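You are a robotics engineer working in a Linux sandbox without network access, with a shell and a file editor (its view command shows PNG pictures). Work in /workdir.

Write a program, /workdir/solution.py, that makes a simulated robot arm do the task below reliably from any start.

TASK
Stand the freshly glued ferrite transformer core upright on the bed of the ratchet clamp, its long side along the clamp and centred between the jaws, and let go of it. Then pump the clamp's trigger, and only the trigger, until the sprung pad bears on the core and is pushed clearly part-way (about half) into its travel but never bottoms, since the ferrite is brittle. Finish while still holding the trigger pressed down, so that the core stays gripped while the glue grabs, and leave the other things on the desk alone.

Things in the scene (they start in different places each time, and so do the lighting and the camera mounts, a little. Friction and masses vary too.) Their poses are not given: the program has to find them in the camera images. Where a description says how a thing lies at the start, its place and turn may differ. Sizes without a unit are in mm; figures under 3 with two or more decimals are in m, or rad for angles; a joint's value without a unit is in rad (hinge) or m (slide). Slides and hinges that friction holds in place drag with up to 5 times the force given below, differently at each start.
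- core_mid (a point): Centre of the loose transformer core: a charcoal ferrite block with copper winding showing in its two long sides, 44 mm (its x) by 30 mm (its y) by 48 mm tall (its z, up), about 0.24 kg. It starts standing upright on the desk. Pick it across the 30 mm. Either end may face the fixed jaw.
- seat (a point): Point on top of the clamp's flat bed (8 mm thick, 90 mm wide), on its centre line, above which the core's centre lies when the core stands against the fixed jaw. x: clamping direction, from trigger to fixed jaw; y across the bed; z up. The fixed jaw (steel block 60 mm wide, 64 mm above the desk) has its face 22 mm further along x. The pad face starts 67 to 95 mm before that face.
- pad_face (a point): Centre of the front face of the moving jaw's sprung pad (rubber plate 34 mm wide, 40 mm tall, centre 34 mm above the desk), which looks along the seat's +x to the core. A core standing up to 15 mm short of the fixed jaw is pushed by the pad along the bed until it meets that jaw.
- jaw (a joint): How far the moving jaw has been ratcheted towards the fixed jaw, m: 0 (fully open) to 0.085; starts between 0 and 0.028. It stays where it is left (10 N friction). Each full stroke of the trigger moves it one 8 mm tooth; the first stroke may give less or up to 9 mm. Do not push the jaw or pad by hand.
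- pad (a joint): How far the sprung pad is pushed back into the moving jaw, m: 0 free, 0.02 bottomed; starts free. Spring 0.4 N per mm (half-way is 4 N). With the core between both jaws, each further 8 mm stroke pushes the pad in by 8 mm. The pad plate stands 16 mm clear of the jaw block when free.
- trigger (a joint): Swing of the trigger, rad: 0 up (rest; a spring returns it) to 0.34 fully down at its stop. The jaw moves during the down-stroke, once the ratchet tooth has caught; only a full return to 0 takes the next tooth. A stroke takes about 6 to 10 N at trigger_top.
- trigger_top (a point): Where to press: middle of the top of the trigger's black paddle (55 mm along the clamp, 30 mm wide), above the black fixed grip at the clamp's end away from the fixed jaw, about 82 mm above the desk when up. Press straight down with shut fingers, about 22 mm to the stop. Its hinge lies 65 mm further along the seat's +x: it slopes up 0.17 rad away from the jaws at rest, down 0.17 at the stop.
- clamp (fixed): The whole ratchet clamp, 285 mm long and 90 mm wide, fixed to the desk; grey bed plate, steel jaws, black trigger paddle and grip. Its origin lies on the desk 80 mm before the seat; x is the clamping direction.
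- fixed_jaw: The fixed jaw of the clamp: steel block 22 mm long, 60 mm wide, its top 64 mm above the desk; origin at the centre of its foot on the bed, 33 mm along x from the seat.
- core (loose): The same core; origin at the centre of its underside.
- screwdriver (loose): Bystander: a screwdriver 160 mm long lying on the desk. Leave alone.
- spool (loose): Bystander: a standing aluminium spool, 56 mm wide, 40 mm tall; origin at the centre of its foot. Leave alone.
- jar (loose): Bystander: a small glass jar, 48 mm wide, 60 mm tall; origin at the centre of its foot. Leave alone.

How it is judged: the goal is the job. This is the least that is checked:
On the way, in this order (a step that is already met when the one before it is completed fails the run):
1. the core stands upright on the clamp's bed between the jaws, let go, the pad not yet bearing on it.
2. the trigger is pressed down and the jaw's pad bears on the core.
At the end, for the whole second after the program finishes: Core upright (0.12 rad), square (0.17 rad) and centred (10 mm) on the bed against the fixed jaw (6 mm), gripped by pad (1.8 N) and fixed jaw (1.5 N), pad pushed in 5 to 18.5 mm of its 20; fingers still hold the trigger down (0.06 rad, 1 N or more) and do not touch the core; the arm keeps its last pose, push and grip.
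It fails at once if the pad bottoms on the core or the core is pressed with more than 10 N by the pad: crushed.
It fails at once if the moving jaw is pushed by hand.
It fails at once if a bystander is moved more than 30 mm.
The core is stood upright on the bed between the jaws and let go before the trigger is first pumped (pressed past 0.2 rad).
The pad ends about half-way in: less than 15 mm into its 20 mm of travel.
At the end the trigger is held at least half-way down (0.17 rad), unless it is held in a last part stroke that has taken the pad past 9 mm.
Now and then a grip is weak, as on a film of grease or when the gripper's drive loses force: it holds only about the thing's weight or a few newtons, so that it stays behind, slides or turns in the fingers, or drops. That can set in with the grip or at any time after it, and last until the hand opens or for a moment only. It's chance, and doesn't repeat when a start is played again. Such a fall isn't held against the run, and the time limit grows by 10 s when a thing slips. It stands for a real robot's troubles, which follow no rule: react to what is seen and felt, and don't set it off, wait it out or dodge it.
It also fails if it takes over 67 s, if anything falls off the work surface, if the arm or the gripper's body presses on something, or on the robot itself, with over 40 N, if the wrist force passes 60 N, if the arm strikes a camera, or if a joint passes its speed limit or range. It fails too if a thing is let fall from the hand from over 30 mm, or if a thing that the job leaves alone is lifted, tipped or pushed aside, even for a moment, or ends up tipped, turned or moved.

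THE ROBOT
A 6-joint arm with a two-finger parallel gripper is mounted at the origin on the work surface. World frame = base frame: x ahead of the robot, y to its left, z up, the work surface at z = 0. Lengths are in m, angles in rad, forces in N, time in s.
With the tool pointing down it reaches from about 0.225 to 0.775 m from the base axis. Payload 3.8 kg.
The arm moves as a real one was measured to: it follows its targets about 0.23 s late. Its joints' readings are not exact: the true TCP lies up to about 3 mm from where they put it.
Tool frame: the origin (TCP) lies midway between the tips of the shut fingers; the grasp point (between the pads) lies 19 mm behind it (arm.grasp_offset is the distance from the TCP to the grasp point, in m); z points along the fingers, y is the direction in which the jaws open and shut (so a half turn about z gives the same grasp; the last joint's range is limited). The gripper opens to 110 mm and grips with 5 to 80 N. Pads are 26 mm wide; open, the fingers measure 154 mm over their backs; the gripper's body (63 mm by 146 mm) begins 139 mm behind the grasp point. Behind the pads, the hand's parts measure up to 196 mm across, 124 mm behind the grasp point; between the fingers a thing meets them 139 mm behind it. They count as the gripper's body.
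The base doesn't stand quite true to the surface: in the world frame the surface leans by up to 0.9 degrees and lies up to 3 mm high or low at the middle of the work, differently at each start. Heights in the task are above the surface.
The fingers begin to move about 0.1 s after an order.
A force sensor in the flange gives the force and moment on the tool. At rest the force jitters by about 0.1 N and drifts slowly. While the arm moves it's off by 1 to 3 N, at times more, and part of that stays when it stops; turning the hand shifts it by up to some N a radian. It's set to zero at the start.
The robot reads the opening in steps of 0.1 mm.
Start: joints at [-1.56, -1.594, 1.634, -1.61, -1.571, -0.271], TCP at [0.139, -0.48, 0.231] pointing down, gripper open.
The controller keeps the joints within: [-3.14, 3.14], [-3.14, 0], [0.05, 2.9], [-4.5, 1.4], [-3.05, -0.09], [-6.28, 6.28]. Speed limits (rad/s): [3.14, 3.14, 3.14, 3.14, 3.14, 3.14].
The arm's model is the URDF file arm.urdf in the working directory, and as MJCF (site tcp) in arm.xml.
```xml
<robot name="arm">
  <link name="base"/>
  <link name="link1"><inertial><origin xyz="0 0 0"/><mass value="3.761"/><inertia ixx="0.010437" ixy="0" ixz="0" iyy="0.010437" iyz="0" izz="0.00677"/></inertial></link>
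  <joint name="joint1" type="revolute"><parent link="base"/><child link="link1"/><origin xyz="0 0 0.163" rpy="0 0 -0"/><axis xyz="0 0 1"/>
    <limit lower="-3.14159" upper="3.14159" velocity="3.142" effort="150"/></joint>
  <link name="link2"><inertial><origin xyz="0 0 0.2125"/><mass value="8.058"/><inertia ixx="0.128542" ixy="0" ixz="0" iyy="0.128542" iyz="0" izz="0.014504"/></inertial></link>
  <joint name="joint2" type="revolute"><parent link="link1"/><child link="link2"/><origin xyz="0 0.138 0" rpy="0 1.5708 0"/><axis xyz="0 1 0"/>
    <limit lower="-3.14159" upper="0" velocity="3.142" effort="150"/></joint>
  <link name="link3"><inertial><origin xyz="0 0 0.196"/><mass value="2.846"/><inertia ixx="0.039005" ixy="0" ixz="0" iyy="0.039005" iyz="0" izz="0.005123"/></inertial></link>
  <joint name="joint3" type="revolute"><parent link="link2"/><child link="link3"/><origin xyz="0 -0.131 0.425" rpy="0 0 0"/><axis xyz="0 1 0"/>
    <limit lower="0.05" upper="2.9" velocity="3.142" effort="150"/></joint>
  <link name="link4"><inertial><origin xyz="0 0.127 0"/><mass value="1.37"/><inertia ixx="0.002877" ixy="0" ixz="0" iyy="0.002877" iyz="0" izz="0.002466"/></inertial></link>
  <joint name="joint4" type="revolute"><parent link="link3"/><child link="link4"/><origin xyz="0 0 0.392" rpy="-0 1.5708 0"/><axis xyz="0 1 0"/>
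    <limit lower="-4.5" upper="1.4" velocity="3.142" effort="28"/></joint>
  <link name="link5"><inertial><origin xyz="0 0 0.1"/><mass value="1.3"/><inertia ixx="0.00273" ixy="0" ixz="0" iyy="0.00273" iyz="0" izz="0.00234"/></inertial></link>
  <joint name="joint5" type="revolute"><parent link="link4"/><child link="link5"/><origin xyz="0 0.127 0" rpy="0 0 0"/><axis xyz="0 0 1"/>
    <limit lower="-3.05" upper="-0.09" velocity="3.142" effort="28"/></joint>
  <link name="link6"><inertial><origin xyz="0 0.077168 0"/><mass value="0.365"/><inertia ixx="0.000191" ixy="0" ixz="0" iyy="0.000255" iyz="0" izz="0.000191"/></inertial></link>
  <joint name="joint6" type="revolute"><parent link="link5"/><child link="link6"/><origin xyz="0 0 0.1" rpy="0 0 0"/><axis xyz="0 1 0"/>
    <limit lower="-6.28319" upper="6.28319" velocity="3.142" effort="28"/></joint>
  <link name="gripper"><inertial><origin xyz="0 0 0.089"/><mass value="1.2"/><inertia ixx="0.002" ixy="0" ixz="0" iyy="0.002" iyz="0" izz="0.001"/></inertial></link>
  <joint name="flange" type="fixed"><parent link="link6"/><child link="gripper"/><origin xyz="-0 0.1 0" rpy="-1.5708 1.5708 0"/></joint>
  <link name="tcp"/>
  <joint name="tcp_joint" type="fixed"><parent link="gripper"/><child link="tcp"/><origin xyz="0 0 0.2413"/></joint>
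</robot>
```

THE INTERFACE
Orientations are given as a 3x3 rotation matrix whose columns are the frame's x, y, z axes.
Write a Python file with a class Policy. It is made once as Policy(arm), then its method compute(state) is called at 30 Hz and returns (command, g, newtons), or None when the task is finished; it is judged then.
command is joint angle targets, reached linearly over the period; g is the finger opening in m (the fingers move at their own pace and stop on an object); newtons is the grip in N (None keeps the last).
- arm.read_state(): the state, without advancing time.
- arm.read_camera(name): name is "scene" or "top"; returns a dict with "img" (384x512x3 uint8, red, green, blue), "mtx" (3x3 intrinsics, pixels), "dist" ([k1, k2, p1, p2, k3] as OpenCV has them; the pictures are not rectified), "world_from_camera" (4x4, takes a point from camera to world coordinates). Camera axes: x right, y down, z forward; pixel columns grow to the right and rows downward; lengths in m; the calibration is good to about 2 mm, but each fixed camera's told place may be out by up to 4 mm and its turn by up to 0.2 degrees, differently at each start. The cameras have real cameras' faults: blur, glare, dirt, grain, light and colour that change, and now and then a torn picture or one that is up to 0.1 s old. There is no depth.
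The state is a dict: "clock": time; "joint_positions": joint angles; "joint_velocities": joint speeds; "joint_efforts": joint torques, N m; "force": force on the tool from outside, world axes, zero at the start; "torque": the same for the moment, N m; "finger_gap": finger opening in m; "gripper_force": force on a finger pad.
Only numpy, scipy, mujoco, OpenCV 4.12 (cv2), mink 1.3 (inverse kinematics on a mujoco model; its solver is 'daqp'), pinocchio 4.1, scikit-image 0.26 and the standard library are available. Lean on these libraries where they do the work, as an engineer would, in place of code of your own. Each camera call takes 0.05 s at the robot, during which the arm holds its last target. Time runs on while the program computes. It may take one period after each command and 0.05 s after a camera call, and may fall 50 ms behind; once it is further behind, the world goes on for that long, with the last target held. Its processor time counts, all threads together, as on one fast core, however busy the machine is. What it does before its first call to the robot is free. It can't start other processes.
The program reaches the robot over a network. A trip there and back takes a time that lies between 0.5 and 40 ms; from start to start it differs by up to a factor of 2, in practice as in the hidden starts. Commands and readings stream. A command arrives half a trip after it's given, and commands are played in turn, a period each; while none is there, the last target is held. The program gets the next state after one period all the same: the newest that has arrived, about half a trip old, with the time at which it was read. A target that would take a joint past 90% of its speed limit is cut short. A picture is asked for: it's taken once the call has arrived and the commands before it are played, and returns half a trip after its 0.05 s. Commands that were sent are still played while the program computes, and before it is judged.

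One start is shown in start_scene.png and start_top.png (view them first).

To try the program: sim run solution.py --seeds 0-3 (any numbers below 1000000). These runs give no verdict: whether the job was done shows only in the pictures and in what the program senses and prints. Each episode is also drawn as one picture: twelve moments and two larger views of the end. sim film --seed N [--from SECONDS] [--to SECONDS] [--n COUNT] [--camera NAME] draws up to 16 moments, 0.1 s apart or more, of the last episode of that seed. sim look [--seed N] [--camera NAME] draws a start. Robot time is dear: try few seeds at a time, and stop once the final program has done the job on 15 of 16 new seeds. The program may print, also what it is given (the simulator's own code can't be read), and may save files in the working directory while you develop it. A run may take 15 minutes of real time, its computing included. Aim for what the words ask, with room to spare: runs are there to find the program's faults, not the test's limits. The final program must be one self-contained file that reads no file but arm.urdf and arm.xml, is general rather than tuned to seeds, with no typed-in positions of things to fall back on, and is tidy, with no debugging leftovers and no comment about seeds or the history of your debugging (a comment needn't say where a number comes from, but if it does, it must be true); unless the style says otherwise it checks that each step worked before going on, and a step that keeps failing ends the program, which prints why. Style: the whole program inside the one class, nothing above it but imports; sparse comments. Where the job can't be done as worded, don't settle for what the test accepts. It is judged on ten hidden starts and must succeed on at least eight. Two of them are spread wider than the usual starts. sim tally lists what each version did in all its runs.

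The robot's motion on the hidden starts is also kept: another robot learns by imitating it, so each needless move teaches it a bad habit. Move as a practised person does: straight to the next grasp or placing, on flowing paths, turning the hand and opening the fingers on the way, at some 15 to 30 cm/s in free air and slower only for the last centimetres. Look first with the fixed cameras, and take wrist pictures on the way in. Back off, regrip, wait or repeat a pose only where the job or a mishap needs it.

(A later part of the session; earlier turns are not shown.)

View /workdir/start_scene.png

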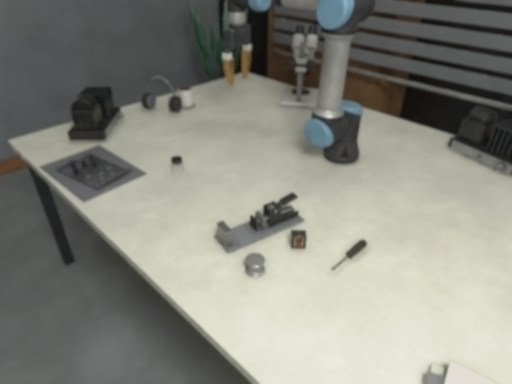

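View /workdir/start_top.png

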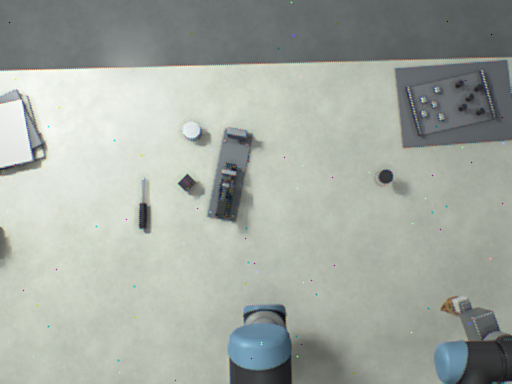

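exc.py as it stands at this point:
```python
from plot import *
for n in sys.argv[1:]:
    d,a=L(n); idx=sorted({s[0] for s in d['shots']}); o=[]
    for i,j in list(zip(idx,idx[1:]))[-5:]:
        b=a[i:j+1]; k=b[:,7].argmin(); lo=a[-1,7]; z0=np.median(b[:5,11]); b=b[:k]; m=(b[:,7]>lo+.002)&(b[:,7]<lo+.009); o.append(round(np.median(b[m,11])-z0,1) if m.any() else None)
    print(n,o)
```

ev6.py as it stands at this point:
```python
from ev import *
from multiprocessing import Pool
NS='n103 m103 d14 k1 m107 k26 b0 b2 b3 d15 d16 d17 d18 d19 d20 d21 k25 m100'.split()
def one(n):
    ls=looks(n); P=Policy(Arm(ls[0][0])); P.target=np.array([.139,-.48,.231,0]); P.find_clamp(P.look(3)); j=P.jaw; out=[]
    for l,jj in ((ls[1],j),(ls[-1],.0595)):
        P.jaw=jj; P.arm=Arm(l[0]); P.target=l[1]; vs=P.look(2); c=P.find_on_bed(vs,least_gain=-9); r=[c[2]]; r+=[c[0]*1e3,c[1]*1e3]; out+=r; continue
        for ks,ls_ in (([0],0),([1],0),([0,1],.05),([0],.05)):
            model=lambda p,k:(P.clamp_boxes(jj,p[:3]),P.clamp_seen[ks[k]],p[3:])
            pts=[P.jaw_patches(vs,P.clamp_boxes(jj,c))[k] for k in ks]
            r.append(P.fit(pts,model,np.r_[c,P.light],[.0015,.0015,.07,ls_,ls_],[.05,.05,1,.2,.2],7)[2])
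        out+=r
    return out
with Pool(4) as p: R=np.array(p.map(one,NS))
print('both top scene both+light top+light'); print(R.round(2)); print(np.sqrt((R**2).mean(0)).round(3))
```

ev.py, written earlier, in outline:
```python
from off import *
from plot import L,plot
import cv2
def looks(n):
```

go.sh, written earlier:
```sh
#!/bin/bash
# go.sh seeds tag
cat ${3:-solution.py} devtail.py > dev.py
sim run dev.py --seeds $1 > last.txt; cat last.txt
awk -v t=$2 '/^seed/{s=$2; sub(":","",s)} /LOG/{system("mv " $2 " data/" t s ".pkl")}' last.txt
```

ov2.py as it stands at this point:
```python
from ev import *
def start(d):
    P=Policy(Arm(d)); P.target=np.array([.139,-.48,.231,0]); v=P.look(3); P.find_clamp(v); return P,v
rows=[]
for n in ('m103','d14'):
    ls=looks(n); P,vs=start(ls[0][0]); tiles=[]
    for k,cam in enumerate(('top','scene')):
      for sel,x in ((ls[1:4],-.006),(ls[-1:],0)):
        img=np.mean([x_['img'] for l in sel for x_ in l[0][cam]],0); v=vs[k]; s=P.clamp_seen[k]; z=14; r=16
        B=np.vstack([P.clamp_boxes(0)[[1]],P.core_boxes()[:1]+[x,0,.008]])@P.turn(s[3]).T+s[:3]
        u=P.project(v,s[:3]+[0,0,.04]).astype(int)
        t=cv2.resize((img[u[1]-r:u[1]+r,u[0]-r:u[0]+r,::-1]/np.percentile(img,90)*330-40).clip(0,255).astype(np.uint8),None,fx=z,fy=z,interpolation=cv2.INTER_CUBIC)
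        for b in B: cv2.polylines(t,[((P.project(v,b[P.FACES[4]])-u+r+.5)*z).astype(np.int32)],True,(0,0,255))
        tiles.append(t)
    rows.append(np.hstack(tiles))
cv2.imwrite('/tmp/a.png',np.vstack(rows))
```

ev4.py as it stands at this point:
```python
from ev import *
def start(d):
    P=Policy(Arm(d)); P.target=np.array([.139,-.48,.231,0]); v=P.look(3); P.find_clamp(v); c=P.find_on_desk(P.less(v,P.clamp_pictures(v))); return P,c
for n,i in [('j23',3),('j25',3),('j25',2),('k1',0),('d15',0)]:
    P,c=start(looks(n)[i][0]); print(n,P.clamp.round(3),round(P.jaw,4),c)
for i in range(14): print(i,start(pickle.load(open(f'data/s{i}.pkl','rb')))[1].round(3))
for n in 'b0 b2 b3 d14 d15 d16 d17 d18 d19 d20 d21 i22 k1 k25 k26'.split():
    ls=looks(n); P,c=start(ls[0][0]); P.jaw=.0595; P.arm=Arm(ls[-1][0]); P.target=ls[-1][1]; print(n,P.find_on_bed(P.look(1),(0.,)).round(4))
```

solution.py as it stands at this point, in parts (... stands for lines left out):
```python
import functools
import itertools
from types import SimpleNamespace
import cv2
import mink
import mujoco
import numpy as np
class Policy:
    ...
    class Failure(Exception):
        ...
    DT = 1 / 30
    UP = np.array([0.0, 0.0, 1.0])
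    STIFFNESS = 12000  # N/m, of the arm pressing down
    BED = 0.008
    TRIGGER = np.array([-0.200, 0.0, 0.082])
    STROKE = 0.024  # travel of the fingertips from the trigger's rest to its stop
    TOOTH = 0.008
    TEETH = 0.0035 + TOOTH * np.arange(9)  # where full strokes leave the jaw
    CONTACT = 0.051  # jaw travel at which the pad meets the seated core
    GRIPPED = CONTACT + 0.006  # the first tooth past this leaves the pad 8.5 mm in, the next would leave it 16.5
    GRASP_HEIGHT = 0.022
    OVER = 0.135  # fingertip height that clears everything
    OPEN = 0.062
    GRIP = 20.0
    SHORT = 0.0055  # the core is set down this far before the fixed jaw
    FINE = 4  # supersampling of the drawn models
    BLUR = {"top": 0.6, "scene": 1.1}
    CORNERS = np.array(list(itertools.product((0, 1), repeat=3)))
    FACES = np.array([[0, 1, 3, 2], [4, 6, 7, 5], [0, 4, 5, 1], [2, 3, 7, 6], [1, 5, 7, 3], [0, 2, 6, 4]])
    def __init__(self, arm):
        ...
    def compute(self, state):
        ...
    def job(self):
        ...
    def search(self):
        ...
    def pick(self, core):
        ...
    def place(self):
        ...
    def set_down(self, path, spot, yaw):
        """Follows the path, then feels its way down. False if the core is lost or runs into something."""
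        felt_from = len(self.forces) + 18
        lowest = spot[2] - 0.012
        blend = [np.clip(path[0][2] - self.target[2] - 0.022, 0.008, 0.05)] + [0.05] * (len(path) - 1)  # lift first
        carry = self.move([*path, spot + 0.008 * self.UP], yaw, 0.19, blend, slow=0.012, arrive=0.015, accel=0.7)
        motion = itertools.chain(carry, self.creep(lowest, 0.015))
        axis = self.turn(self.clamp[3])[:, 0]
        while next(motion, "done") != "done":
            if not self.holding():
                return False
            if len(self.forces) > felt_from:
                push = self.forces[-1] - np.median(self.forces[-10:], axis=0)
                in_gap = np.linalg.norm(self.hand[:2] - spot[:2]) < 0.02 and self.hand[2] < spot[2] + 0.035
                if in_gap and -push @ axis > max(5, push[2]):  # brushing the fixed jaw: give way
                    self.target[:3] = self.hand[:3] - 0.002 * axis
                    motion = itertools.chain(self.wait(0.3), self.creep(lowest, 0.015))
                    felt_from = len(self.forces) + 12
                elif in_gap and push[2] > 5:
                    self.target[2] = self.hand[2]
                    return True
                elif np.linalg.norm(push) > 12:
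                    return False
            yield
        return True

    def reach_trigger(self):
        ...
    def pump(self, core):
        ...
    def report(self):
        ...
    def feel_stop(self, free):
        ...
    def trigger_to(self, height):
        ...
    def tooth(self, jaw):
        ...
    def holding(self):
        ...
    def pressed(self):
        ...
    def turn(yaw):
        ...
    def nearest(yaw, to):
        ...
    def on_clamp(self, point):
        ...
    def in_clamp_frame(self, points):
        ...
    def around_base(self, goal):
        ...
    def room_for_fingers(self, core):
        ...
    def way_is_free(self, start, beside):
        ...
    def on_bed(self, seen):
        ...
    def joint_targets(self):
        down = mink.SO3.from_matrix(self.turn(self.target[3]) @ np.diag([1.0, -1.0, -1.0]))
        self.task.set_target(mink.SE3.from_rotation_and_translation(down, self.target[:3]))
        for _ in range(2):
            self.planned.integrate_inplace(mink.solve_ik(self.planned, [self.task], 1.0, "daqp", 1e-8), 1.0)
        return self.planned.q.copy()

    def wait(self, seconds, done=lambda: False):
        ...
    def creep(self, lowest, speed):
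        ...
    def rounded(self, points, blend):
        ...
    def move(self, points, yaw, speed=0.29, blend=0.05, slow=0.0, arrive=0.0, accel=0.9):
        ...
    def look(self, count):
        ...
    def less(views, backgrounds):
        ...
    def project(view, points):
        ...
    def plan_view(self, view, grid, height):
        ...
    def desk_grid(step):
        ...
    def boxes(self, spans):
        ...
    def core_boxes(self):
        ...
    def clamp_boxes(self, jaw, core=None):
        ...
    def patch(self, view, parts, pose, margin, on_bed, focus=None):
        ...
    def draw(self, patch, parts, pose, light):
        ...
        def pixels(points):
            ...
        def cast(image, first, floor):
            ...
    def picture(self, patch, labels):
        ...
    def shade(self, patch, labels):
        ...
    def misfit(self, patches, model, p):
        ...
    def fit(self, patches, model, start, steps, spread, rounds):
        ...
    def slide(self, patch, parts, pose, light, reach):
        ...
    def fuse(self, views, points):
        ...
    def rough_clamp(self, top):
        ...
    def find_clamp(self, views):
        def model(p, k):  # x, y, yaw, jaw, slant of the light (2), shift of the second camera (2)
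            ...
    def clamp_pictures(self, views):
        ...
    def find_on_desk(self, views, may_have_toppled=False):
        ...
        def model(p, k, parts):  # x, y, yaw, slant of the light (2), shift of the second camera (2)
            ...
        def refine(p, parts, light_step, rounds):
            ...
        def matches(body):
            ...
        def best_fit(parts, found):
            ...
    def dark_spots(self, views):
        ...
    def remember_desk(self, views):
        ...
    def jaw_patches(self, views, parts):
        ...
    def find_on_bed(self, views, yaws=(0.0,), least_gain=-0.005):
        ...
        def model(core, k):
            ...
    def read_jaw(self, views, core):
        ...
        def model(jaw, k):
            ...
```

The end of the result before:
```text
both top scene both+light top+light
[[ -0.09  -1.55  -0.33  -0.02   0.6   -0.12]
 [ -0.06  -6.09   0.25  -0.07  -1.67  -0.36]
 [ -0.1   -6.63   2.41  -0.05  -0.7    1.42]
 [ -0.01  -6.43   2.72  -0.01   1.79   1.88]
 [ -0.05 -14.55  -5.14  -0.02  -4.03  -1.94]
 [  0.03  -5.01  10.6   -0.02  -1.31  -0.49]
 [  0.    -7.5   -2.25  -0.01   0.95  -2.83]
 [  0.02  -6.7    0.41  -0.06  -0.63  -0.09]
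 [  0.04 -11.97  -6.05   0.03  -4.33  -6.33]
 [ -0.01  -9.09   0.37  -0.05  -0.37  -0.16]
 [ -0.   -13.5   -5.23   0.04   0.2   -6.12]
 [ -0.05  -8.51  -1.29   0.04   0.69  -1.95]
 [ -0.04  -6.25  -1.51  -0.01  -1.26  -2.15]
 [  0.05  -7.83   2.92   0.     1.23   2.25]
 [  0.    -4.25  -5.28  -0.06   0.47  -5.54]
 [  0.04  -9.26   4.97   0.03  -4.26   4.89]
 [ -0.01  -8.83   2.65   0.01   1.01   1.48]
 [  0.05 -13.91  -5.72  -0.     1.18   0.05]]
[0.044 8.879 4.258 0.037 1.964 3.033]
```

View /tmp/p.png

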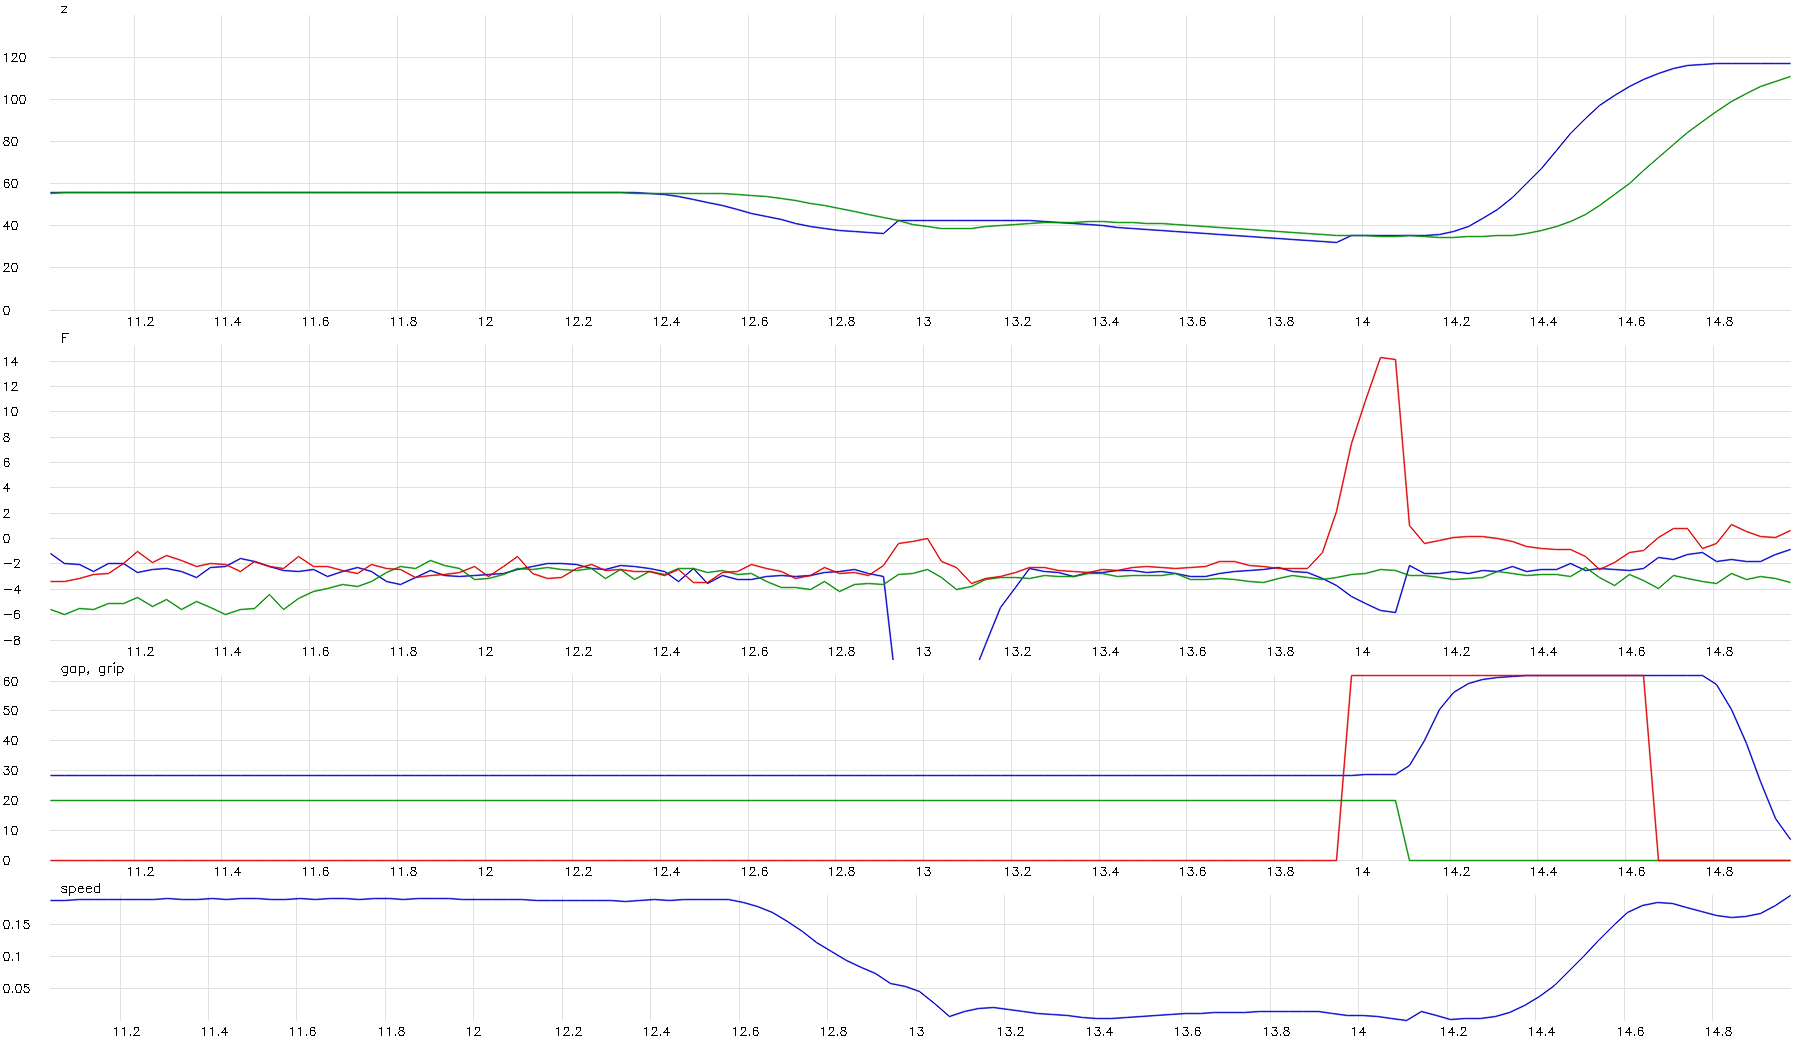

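```bash
cd /workdir; python3 - <<'E'
s=open('solution.py').read()
a="                    self.target[:3] = self.hand[:3] - 0.002 * axis\n"
assert a in s
s=s.replace(a,"""                    self.target[:3] = spot + ((self.hand[:3] - spot) @ axis - 0.002) * axis
                    self.target[2] = self.hand[2]
""")
open('solution.py','w').write(s)
E
sim run solution.py --seeds 200-207 | grep -v "printed"
```

```bash
cd /workdir; sed -n '355,$p' solution.py
```

```text
seed 200: ran (27.68 s, 0.56 s of it while the program computed)
  peaks (forces smoothed over 0.04 s; joint_speed as a share of its limit): {'wrist_N': 20.27, 'joint_speed': 0.34}
    The core stands off its seat; setting it right.
    Clamped: pad 8.5 mm in, core -2.0 mm off centre and turned +0.02 rad, trigger held with 15 N.
seed 201: ran (19.39 s, 0.4 s of it while the program computed)
  peaks (forces smoothed over 0.04 s; joint_speed as a share of its limit): {'wrist_N': 22.22, 'joint_speed': 0.25}
    Clamped: pad 8.5 mm in, core +1.8 mm off centre and turned -0.04 rad, trigger held with 17 N.
seed 202: ran (22.78 s, 0.4 s of it while the program computed)
  peaks (forces smoothed over 0.04 s; joint_speed as a share of its limit): {'wrist_N': 25.01, 'joint_speed': 0.27}
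    Clamped: pad 8.5 mm in, core -0.9 mm off centre and turned +0.04 rad, trigger held with 14 N.
seed 203: ran (18.58 s, 0.41 s of it while the program computed)
  peaks (forces smoothed over 0.04 s; joint_speed as a share of its limit): {'wrist_N': 24.39, 'joint_speed': 0.36}
    Clamped: pad 8.5 mm in, core -0.2 mm off centre and turned -0.01 rad, trigger held with 15 N.
seed 204: ran (19.51 s, 0.34 s of it while the program computed)
  peaks (forces smoothed over 0.04 s; joint_speed as a share of its limit): {'wrist_N': 24.17, 'joint_speed': 0.31}
    Clamped: pad 8.5 mm in, core -0.3 mm off centre and turned +0.00 rad, trigger held with 14 N.
seed 205: ran (21.64 s, 0.53 s of it while the program computed)
  peaks (forces smoothed over 0.04 s; joint_speed as a share of its limit): {'wrist_N': 25.44, 'joint_speed': 0.24}
    Stopped: the core is not seen centred against the fixed jaw
seed 206: ran (19.45 s, 0.34 s of it while the program computed)
  peaks (forces smoothed over 0.04 s; joint_speed as a share of its limit): {'wrist_N': 24.17, 'joint_speed': 0.64}
    Clamped: pad 8.5 mm in, core -0.8 mm off centre and turned +0.03 rad, trigger held with 14 N.
seed 207: ran (19.92 s, 0.42 s of it while the program computed)
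  peaks (forces smoothed over 0.04 s; joint_speed as a share of its limit): {'wrist_N': 26.9, 'joint_speed': 0.28}
    Clamped: pad 8.5 mm in, core -1.1 mm off centre and turned +0.03 rad, trigger held with 17 N.
seed 200 drawn, picture: /workdir/pics/film_63_200.png
seed 201 drawn, picture: /workdir/pics/film_63_201.png
seed 202 drawn, picture: /workdir/pics/film_63_202.png
seed 203 drawn, picture: /workdir/pics/film_63_203.png
seed 204 drawn, picture: /workdir/pics/film_63_204.png
seed 205 drawn, picture: /workdir/pics/film_63_205.png
seed 206 drawn, picture: /workdir/pics/film_63_206.png
seed 207 drawn, picture: /workdir/pics/film_63_207.png
8 run
```

```text
        v = np.sqrt((v**2 + 2 * accel * np.abs(s[:, None] - s)).min(axis=1))
        times = np.append(0, np.cumsum(2 * ds / (v[1:] + v[:-1] + 1e-4)))
        poses = np.column_stack([path, yaws])
        for t in np.arange(self.DT, times[-1] + self.DT, self.DT):
            self.target = np.array([np.interp(t, times, axis) for axis in poses.T])
            yield

    # ---------- pictures ----------

    def look(self, count):
        """Per camera, the brightness relative to the bare desk, as the median of a few pictures."""
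        views = []
        for name in ("scene", "top"):
            frames = []
            for _ in range(count):
                shot = self.arm.read_camera(name)
                grey = cv2.transform(shot["img"].astype(np.float32), np.float32([[0.25, 0.5, 0.25]]))
                small = cv2.resize(cv2.medianBlur(grey, 3), None, fx=0.25, fy=0.25, interpolation=cv2.INTER_AREA)
                desk = cv2.GaussianBlur(cv2.morphologyEx(small, cv2.MORPH_CLOSE, np.ones((1, 25))), (0, 0), 1)
                frames.append(grey / np.maximum(cv2.resize(desk, grey.shape[::-1]), 8))
            grey = cv2.undistort(np.median(frames, axis=0), shot["mtx"], shot["dist"])
            pose = shot["world_from_camera"]
            matrix = shot["mtx"] @ np.linalg.inv(pose)[:3]
            views.append(SimpleNamespace(name=name, grey=grey, eye=pose[:3, 3], matrix=matrix))
        return views[::-1]

    @staticmethod
    def less(views, backgrounds):
        """The views with what is already accounted for divided out."""
        return [SimpleNamespace(**{**vars(view), "grey": np.minimum(view.grey / known.clip(0.1), 1.1)})
                for view, known in zip(views, backgrounds)]

    @staticmethod
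    def project(view, points):
        h = points @ view.matrix[:, :3].T + view.matrix[:, 3]
        return h[..., :2] / h[..., 2:]

    def plan_view(self, view, grid, height):
        pixels = self.project(view, np.dstack([grid, np.full(grid.shape[:2], height)]))
        return cv2.remap(view.grey, pixels.astype(np.float32), None, cv2.INTER_LINEAR, borderValue=1.0)

    @staticmethod
    def desk_grid(step):
        return np.dstack(np.meshgrid(np.arange(0, 0.95, step), np.arange(-0.65, 0.65, step), indexing="ij"))

    # ---------- box models, drawn with their shadows and fitted to the pictures ----------

    def boxes(self, spans):
        """Corners in m of boxes given as (x0, x1, y0, y1, z0, z1) in mm."""
        spans = np.array(spans, float) / 1000
        return spans[:, None, ::2] + self.CORNERS * (spans[:, None, 1::2] - spans[:, None, ::2])

    def core_boxes(self):
        """The block, the band over its top, and the winding between its flanges on both sides."""
        sides = [(*x, *y, 7, 41) for x in ((-15, -8), (8, 15), (-8, 8)) for y in ((15, 15.2), (-15.2, -15))]
        return self.boxes([(-22, 22, -15, 15, 0, 47.4), (-2.5, 2.5, -14, 14, 47.4, 47.6), *sides])

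    def clamp_boxes(self, jaw, core=None):
        """Bed, fixed jaw, pad, spring, jaw block, rack, housing, grip, pawl, trigger; the core at (x, y, yaw) if given."""
        j = 1000 * jaw - 75
        pad = min(j, -22.5)
        parts = self.boxes([
            (-236, 49, -45, 45, 0, 8), (22, 44, -30, 30, 8, 64),
            (pad - 5.5, pad, -17, 17, 14, 54), (j - 20.3, pad - 5.5, -16, 16, 28, 40),
            (j - 33.1, j - 20.3, -20.6, 20.6, 8, 59), (j - 151, j - 33.1, -7.6, 7.6, 32, 40),
            (-158.6, -114.2, 11, 19, 8, 74), (-158.6, -114.2, -19, -11, 8, 74),
            (-227, -158.6, -21, 21, 8, 29), (-141, -129.5, -10, 10, 61, 73),
            (-226, -172, -15, 15, 74.5, 80.5), (-172, -141, -6, 6, 74.5, 80.5)])
        parts[-2:, :, 2] -= 0.17 * (parts[-2:, :, 0] - self.TRIGGER[0])
        if core is None:
            return parts
        return np.vstack([parts, self.core_boxes() @ self.turn(core[2]).T + [*core[:2], self.BED]])

    def patch(self, view, parts, pose, margin, on_bed, focus=None):
        """The piece of a picture around a model, less the robot's wrist, and the faces seen in it, back to front."""
        outline = (parts if focus is None else focus).reshape(-1, 3)
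        pixels = self.project(view, outline @ self.turn(pose[3]).T + pose[:3])
        size = np.array(view.grey.shape[::-1])
        lo = np.clip(np.floor(pixels.min(0)) - margin, 0, size - 24).astype(int)
        hi = np.clip(np.ceil(pixels.max(0)) + margin, lo + 24, size).astype(int)
        grey = view.grey[lo[1]:hi[1], lo[0]:hi[0]]
        mask = np.zeros(grey.shape, np.uint8)
        hull = cv2.convexHull((pixels - lo).round().astype(np.int32))
        cv2.fillConvexPoly(mask, hull, 1)
        cv2.polylines(mask, [hull], True, 1, 2 * margin - 2)
        if focus is not None:
            wrist = self.project(view, self.target[:3] + 0.38 * self.UP) - lo
            cv2.circle(mask, wrist.astype(int).tolist(), 23, 0, -1)

        eye = (view.eye - pose[:3]) @ self.turn(pose[3])
        low, high = parts.min(1), parts.max(1)
        beyond = low[None] >= high[:, None] - 1e-5
        hidden_by = (beyond & (eye > low)).any(2) | (beyond.transpose(1, 0, 2) & (eye < high)).any(2)
        hidden_by &= ~hidden_by.T
        left, order = list(range(len(parts))), []
        while left:
            order.append(left.pop(hidden_by[np.ix_(left, left)].sum(0).argmin()))
        faces = (8 * np.array(order)[:, None, None] + self.FACES).reshape(-1, 4)
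        a, b, c = parts.reshape(-1, 3)[faces.T[:3]]
        faces = faces[(np.cross(b - a, c - b) * (eye - a)).sum(1) > 0]
        bed_faces = (faces[:, 0] < 8).sum() if on_bed else None
        return SimpleNamespace(view=view, lo=lo, grey=grey, mask=mask > 0, faces=faces, bed_faces=bed_faces,
                               weight=np.float32(1), shades=np.float32([1, 0.65] + [0.4] * 254))

    def draw(self, patch, parts, pose, light):
        """Label image: 0 desk, 1 shadow on the desk, 2 shadow on the bed, then the faces."""
        def pixels(points):
            return np.round(((self.project(patch.view, points) - patch.lo + 0.5) * self.FINE - 0.5) * 16).astype(np.int32)

        def cast(image, first, floor):
            for corners in pixels(world[first:] + (parts[first:, :, 2:] - floor) * [*light, -1]):
                cv2.fillConvexPoly(image, cv2.convexHull(corners), 1, 8, 4)
            return image

        world = parts @ self.turn(pose[3]).T + pose[:3]
        labels = cast(np.zeros(np.multiply(patch.grey.shape, self.FINE), np.uint8), 0, 0.0)
        for k, quad in enumerate(pixels(world.reshape(-1, 3))[patch.faces]):
            if k == patch.bed_faces:
                labels[(cast(np.zeros_like(labels), 1, self.BED) > 0) & (labels == k + 2)] = 2
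            cv2.fillConvexPoly(labels, quad, k + 3, 8, 4)
        return labels

    def picture(self, patch, labels):
        image = cv2.resize(cv2.LUT(labels, patch.shades), patch.grey.shape[::-1], interpolation=cv2.INTER_AREA)
        return cv2.GaussianBlur(image, (0, 0), self.BLUR[patch.view.name])

    def shade(self, patch, labels):
        """Gives each label the shade that best explains the picture, and returns what is left over."""
        (h, w), n = patch.grey.shape, len(patch.faces) + 3
        cell = (np.arange(h * self.FINE) // self.FINE * w)[:, None] + np.arange(w * self.FINE) // self.FINE
        cover = np.bincount((cell * n + labels).ravel(), minlength=h * w * n).reshape(h, w, n).astype(np.float32)
        cover = cv2.GaussianBlur(cover, (0, 0), self.BLUR[patch.view.name])[patch.mask] / self.FINE**2
        weighted, seen = cover.T * patch.weight, patch.grey[patch.mask]
        usual = np.array([1, 0.65] + [0.35] * (n - 2))
        patch.shades[:n] = np.linalg.solve(weighted @ cover + 0.05 * np.eye(n), weighted @ seen + 0.05 * usual)
        return cover @ patch.shades[:n] - seen

    def misfit(self, patches, model, p):
        errors = [self.shade(patch, self.draw(patch, *model(p, k))) for k, patch in enumerate(patches)]
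        return np.log1p((np.concatenate(errors) / 0.08) ** 2).mean()

    def fit(self, patches, model, start, steps, spread, rounds):
        """Robust Gauss-Newton fit of model(parameters, view index) -> (parts, pose, light)."""
        start, steps = np.array(start, float), np.array(steps)
        p, free = start.copy(), np.flatnonzero(steps)
        for _ in range(rounds):
            hessian = np.diag(np.array(spread, float)[free] ** -2)
            gradient = hessian @ (p - start)[free]
            for k, patch in enumerate(patches):
                error = self.shade(patch, self.draw(patch, *model(p, k)))
                patch.weight = 1 / (1 + (error / 0.08) ** 2)
                slopes = []
                for d in np.diag(steps)[free]:
                    more, less = (self.picture(patch, self.draw(patch, *model(q, k))) for q in (p + d, p - d))
                    slopes.append((more - less)[patch.mask] / (2 * d.sum()))
                weighted = np.array(slopes) * patch.weight * 100
                hessian += weighted @ np.transpose(slopes)
                gradient += weighted @ error
            p[free] -= np.clip(1.3 * np.linalg.solve(hessian, gradient), -4 * steps[free], 4 * steps[free])
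        for patch in patches:
            patch.weight = np.float32(1)
        return p

    def slide(self, patch, parts, pose, light, reach):
        """Template match of the drawn model within some pixels: the score and the matching x, y."""
        template = self.picture(patch, self.draw(patch, parts, pose, light))[reach:-reach, reach:-reach]
        _, score, _, at = cv2.minMaxLoc(cv2.matchTemplate(patch.grey, template, cv2.TM_CCOEFF_NORMED))
        here, *moved = self.project(patch.view, pose[:3] + [[0, 0, 0], [0.001, 0, 0], [0, 0.001, 0]])
        return score, pose[:2] + 0.001 * np.linalg.solve((moved - here).T, np.subtract(at, reach))

    # ---------- finding things ----------

    def fuse(self, views, points):
        """Where the cameras' lines of sight through their own estimates best meet, near the desk."""
        normal, side = 4 * np.outer(self.UP, self.UP), np.zeros(3)
        for view, point in zip(views, points):
            ray = (point - view.eye) / np.linalg.norm(point - view.eye)
            across = np.eye(3) - np.outer(ray, ray)
            normal, side = normal + across, side + across @ point
        return np.linalg.solve(normal, side)

    def rough_clamp(self, top):
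        step, half = 0.006, 29
        grid = self.desk_grid(step)
        plan = self.plan_view(top, grid, 0.02).clip(0.2, 0.85)
        cells = np.dstack(np.mgrid[-half:half + 1, -half:half + 1]) * step
        best, pose = 0.0, None
        for yaw in np.arange(-np.pi, np.pi, np.pi / 30):
            axes = self.turn(yaw)[:2, :2]
            x, y = (cells @ axes)[..., 0] - 0.092, np.abs((cells @ axes)[..., 1])
            bed = (x > -0.235) & (x < 0.05) & (y < 0.045)
            ring = (x > -0.26) & (x < 0.075) & (y < 0.07) & ~bed
            body, bare = bed & (x < -0.1) & (y < 0.022), bed & (x > -0.04)
            pattern = ring / ring.sum() - bed / bed.sum() + 0.3 * (bare / bare.sum() - body / body.sum())
            _, score, _, (j, i) = cv2.minMaxLoc(cv2.matchTemplate(plan, pattern.astype(np.float32), cv2.TM_CCORR))
            if score > best:
                best, pose = score, [*(grid[i + half, j + half] + 0.092 * axes[:, 0]), yaw]
        if best < 0.1:
            raise self.Failure("the clamp is not in sight")
        return pose

    def find_clamp(self, views):
        def model(p, k):  # x, y, yaw, jaw, slant of the light (2), shift of the second camera (2)
            return self.clamp_boxes(p[3]), np.array([*(p[:2] + k * p[6:8]), 0, p[2]]), p[4:6]

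        spread = [0.1, 0.1, 1, 0.03, 1, 1, 0.02, 0.02]
        steps = [0.0015, 0.0015, 0.01, 0.0015, 0.05, 0.05, 0.0015, 0.0015]
        p = np.array([*self.rough_clamp(views[0]), 0.014, 0, 0, 0, 0])
        patches = [self.patch(views[0], *model(p, 0)[:2], 7, True)]
        p = self.fit(patches, model, p, [0.003, 0.003, 0.02, 0, 0, 0, 0, 0], spread, 3)
        patches = [self.patch(view, *model(p, k)[:2], 12, True) for k, view in enumerate(views)]
        lights = (np.r_[p[:4], r * np.cos(a), r * np.sin(a), 0, 0] for r in (0.7, 1.3) for a in np.arange(16) * np.pi / 8)
        p = min(lights, key=lambda q: self.misfit(patches[:1], model, q))
        p[6:8] = self.slide(patches[1], *model(p, 1), 6)[1] - p[:2]
        p = self.fit(patches, model, p, steps, spread, 3)
        jaws = (np.r_[p[:3], jaw, p[4:]] for jaw in np.arange(0, 0.036, 0.003))
        p = min(jaws, key=lambda q: self.misfit(patches, model, q))
        patches = [self.patch(view, *model(p, k)[:2], 9, True) for k, view in enumerate(views)]
        p = self.fit(patches, model, p, steps, spread, 4)
        self.clamp_seen = [model(p, k)[1] for k in range(2)]
        self.clamp = np.append(self.fuse(views, [pose[:3] for pose in self.clamp_seen]), p[2])
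        self.jaw, self.light = p[3], p[4:6]

    def clamp_pictures(self, views):
        """What each camera would see of the fitted clamp on a bare desk."""
        parts = self.clamp_boxes(self.jaw)
        for view, pose in zip(views, self.clamp_seen):
            patch = self.patch(view, parts, pose, 5, True)
            labels = self.draw(patch, parts, pose, self.light)
            self.shade(patch, labels)
            patch.shades[:2] = 1
            image, (x, y), (h, w) = np.ones_like(view.grey), patch.lo, patch.grey.shape
            image[y:y + h, x:x + w] = self.picture(patch, labels)
            yield image

    def find_on_desk(self, views, may_have_toppled=False):
        """The pose of the core if it stands on the desk."""
        def model(p, k, parts):  # x, y, yaw, slant of the light (2), shift of the second camera (2)
            return parts, np.array([*(p[:2] + k * p[5:7]), 0, p[2]]), p[3:5]

        def refine(p, parts, light_step, rounds):
            shape = functools.partial(model, parts=parts)
            patches = [self.patch(view, *shape(p, k)[:2], 5, False) for k, view in enumerate(views)]
            steps = [0.0015, 0.0015, 0.07, light_step, light_step, 0.0015, 0.0015]
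            p = self.fit(patches, shape, p, steps, [0.1, 0.1, 9, 0.2, 0.2, 0.01, 0.01], rounds)
            return self.misfit(patches, shape, p), p

        def matches(body):
            found = []
            for spot, yaw in itertools.product(spots, np.arange(12) * np.pi / 12):
                pose = np.array([*spot, 0, yaw])
                patches = [self.patch(view, body, pose, 10, False) for view in views]
                (a, top), (b, scene) = (self.slide(patch, body, pose, self.light, 6) for patch in patches)
                disagreement = max(np.linalg.norm(scene - top - shift) - 0.018, 0)
                found.append((a + b - 30 * disagreement, np.r_[top, yaw, self.light, scene - top]))
            return sorted(found, key=lambda match: -match[0])

        def best_fit(parts, found):
            _, p = min((refine(p, parts, 0, 3) for _, p in found[:5]), key=lambda fit: fit[0])
            return refine(p, parts, 0.07, 4)

        spots = self.dark_spots(views)
        shift = (self.clamp_seen[1] - self.clamp_seen[0])[:2]
        upright = self.core_boxes()
        found = matches(upright[:1])
        if found[0][0] < 1.55:
            return None
        misfit, p = best_fit(upright, found)
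        if may_have_toppled:
            lying = self.boxes([(-22, 22, -24, 24, 0, 29.4), (-14, 14, -15, 15, 29.4, 29.6)])
            if best_fit(lying, matches(lying[:1]))[0] < misfit:
                raise self.Failure("the core has toppled onto its side")
        if misfit > 0.6:
            return None
        self.core_seen = [model(p, k, upright) for k in range(2)]
        return np.append(self.fuse(views, [pose[:3] for _, pose, _ in self.core_seen]), p[2])

    def dark_spots(self, views):
        """The places within reach and off the clamp where both cameras most clearly see something dark standing."""
        grid = self.desk_grid(0.004)
        brightness = np.max([cv2.blur(self.plan_view(v, grid, z), (5, 5)) for v in views for z in (0.012, 0.036)], axis=0)
        radius = np.linalg.norm(grid, axis=2)
        on_clamp = (np.abs(self.in_clamp_frame(grid) - [-0.095, 0]) < [0.165, 0.055]).all(2)
        brightness[on_clamp | (radius < 0.22) | (radius > 0.8)] = np.inf
        spots = []
        for _ in range(5):
            spots.append(grid[np.unravel_index(brightness.argmin(), brightness.shape)])
            brightness[np.linalg.norm(grid - spots[-1], axis=2) < 0.04] = np.inf
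        return spots

    def remember_desk(self, views):
        """Paints the core out of the first pictures; whatever else shows in them is clutter to keep clear of."""
        for view, (parts, pose, light) in zip(views, self.core_seen):
            patch = self.patch(view, parts, pose, 35, False)
            drawn = self.draw(patch, parts, pose, light)[::self.FINE, ::self.FINE]
            patch.grey[cv2.dilate(drawn, np.ones((7, 7))) > 0] = 1
        self.bare = [view.grey for view in views]
        grid = self.desk_grid(0.004)
        contrast = np.max([cv2.blur(np.abs(self.plan_view(v, grid, 0.02) - 1), (4, 4)) for v in views], axis=0)
        x, y = np.moveaxis(self.in_clamp_frame(grid), 2, 0)
        self.clutter = grid[(contrast > 0.17) & ~((x > -0.33) & (x < 0.08) & (np.abs(y) < 0.09))]

    def jaw_patches(self, views, parts):
        focus = self.boxes([(-105, 49, -45, 45, 0, 60)])
        return [self.patch(view, parts, pose, 3, True, focus) for view, pose in zip(views, self.clamp_seen)]

    def find_on_bed(self, views, yaws=(0.0,), least_gain=-0.005):
        """The core's (x, y, yaw) in the clamp's frame if the pictures fit better with it between the jaws than without."""
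        def model(core, k):
            return self.clamp_boxes(self.jaw, core), self.clamp_seen[k], self.light

        along = np.arange(-0.003, min(self.jaw - self.CONTACT, 0) - 0.004, -0.008)
        guesses = []
        for yaw in yaws:
            patches = self.jaw_patches(views, self.clamp_boxes(self.jaw, [along.mean(), 0, yaw]))
            for core in itertools.product(along, np.arange(-4, 5) * 0.007, [yaw]):
                guesses.append((self.misfit(patches, model, core), core))
        core = min(guesses)[1]
        patches = self.jaw_patches(views, self.clamp_boxes(self.jaw, core))
        core = self.fit(patches[:1], model, core, [0.0015, 0.0015, 0.07], [0.05, 0.05, 1], 6)  # yaw from above only
        core = self.fit(patches, model, core, [0.0015, 0.0015, 0], [0.05, 0.05, 1], 4)
        empty = self.misfit(self.jaw_patches(views, self.clamp_boxes(self.jaw)), model, None)
        return core if empty - self.misfit(patches, model, core) > least_gain and abs(core[1]) < 0.03 else None

    def read_jaw(self, views, core):
        """The tooth that best explains the pictures; the pad pushes the core along ahead of it."""
        def model(jaw, k):
            return self.clamp_boxes(jaw, [min(max(core[0], jaw - 0.053), 0), *core[1:]]), self.clamp_seen[k], self.light

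        patches = self.jaw_patches(views, model(self.jaw, 0)[0])
        return min(self.TEETH, key=lambda jaw: self.misfit(patches, model, jaw))
```

```bash
cd /workdir; cat solution.py spy.py > /tmp/spy.py; ./go.sh 200,205 p /tmp/spy.py | grep -v "LOG\|printed\|drawn"; python3 exc.py p200 p205 | sed 's/np.float64//g'; sed -i "s/('m103','d14')/('p200','p205')/; s/ls\[1:4\]/ls[1:2]/; s/\*330-40/*260/" ov2.py; python3 ov2.py
```

View /tmp/a.png

View /workdir/pics/film_63_205.png

```text
seed 200: ran (27.65 s, 0.53 s of it while the program computed)
  peaks (forces smoothed over 0.04 s; joint_speed as a share of its limit): {'wrist_N': 20.28, 'joint_speed': 0.34}
    bed [-0.0005 -0.0081 -0.0099] [ 0.637 -0.05  -0.    -0.259] [0.0001 0.0033 0.     0.    ]
    The core stands off its seat; setting it right.
    bed [-0.0054  0.0003  0.0383] [ 0.637 -0.05  -0.    -0.259] [0.0001 0.0033 0.     0.    ]
    bed [ 0.0001 -0.0008  0.0047] [ 0.637 -0.05  -0.    -0.259] [0.0001 0.0033 0.     0.    ]
    Clamped: pad 8.5 mm in, core -0.8 mm off centre and turned +0.00 rad, trigger held with 15 N.
seed 205: ran (21.45 s, 0.33 s of it while the program computed)
  peaks (forces smoothed over 0.04 s; joint_speed as a share of its limit): {'wrist_N': 25.4, 'joint_speed': 0.24}
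    bed [-0.0057 -0.0014 -0.0058] [ 0.619 -0.285  0.    -0.233] [-0.0009 -0.0042  0.      0.    ]
    bed [-0.0081 -0.0028  0.0173] [ 0.619 -0.285  0.    -0.233] [-0.0009 -0.0042  0.      0.    ]
    Stopped: the core is not seen centred against the fixed jaw
2 run
p200 [(7.7), (7.3), (7.6), (7.7), (8.8)]
p205 [(9.0), (9.0), (8.5), (9.8), (9.9)]
```

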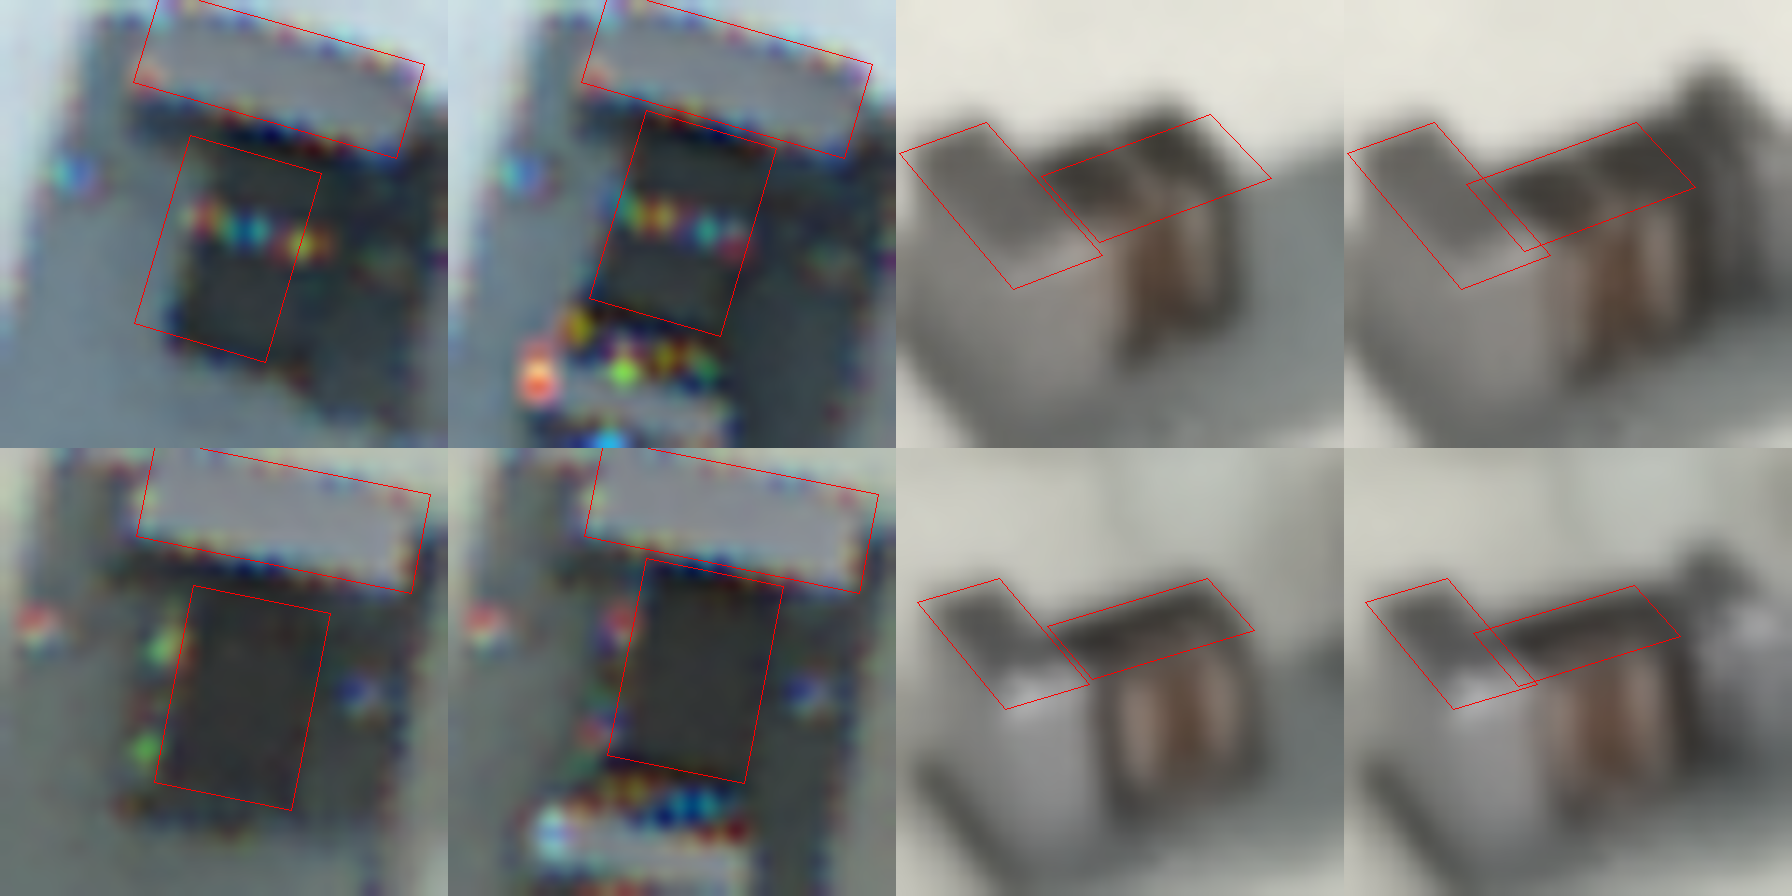

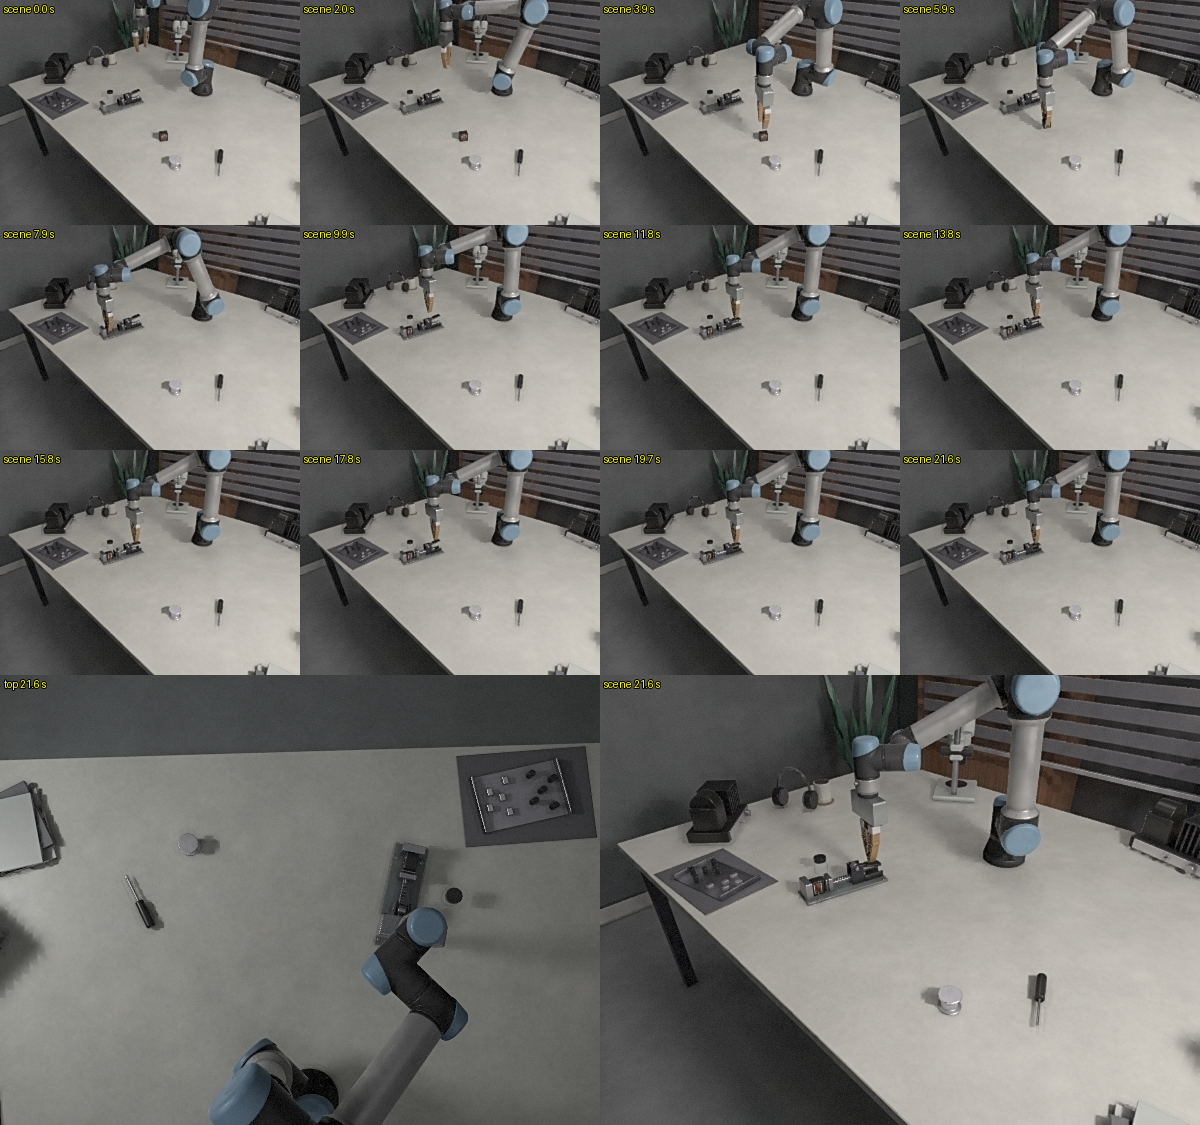

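```bash
cd /workdir; python3 - <<'E'
s=open('solution.py').read()
def rep(a,b,n=1):
    global s
    assert s.count(a)==n,(a,s.count(a)); s=s.replace(a,b)
rep("""        core = self.fit(patches[:1], model, core, [0.0015, 0.0015, 0.07], [0.05, 0.05, 1], 6)  # yaw from above only
        core = self.fit(patches, model, core, [0.0015, 0.0015, 0], [0.05, 0.05, 1], 4)
""","""        for _ in range(2):
            core = self.fit(patches, model, core, [0.0015, 0.0015, 0], [0.05, 0.05, 1], 3)
            core = self.fit(patches[:1], model, core, [0, 0, 0.07], [0.05, 0.05, 1], 3)  # yaw from above only
""")
rep("np.arange(-0.003, min(self.jaw - self.CONTACT, 0) - 0.004, -0.008)","np.arange(0, min(self.jaw - self.CONTACT, 0) - 0.001, -0.008)")
open('solution.py','w').write(s)
E
export OMP_NUM_THREADS=1 OPENBLAS_NUM_THREADS=1; sed -i "s/NS='/NS='p205 p200 /" ev6.py; python3 ev6.py; sed -i "s/P.find_on_bed(P.look(1),(0.,))/P.find_on_bed(P.look(1))/" ev4.py; python3 - <<'E'
from ev import *
for n,i in (('b1',1),('b1',2),('c4',1),('c5',1),('c6',1),('i22',1)):
    ls=looks(n); P=Policy(Arm(ls[0][0])); P.target=np.array([.139,-.48,.231,0]); P.find_clamp(P.look(3)); P.arm=Arm(ls[i][0]); P.target=ls[i][1]; v=P.look(3)
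    print(n,P.find_on_bed(v),P.find_on_bed(v,(0,-.8,.8,1.57),.02))
E
```

```text
both top scene both+light top+light
[[ -0.01  -5.65  -1.47   0.03   1.5   -2.44]
 [ -0.08  -0.58  -8.13  -0.1   -0.19  -0.96]
 [ -0.08  -1.1    0.08  -0.04   0.52  -0.47]
 [ -0.08  -6.13   0.19  -0.02   0.54  -0.32]
 [ -0.07  -6.6    2.35  -0.04  -0.64   1.4 ]
 [  0.02  -6.53   2.57  -0.     1.15   2.43]
 [ -0.05 -14.5   -5.29   0.01   1.06  -2.11]
 [ -0.03  -5.78  10.24  -0.03  -1.34  -0.39]
 [ -0.    -7.54  -2.21   0.     0.98  -2.65]
 [  0.05  -6.64   0.47  -0.04  -0.6   -0.09]
 [ -0.04 -12.49  -5.93  -0.02   1.07  -6.16]
 [  0.    -9.12   0.38  -0.03  -0.23  -0.2 ]
 [ -0.02 -13.64  -5.55   0.05   0.14  -6.23]
 [ -0.05  -8.43  -1.23   0.07   0.54  -1.93]
 [ -0.06  -6.3   -1.51  -0.05  -1.06  -2.23]
 [  0.04  -7.77   2.94  -0.     1.13   2.23]
 [ -0.01  -4.64  -5.42  -0.01   1.48  -5.07]
 [  0.02  -9.37   5.07   0.05  -1.06   4.92]
 [ -0.    -8.7    2.55  -0.     1.05   1.51]
 [  0.04 -13.93  -5.75   0.02   1.19   0.19]]
[0.045 8.594 4.425 0.039 0.963 2.91 ]
b1 [-0.00682758  0.00255375  0.04992951] [-0.00682758  0.00255375  0.04992951]
b1 [-0.00663944  0.00235884  0.01854335] [-0.00663944  0.00235884  0.01854335]
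c4 None None
c5 None None
c6 None None
i22 None None
```

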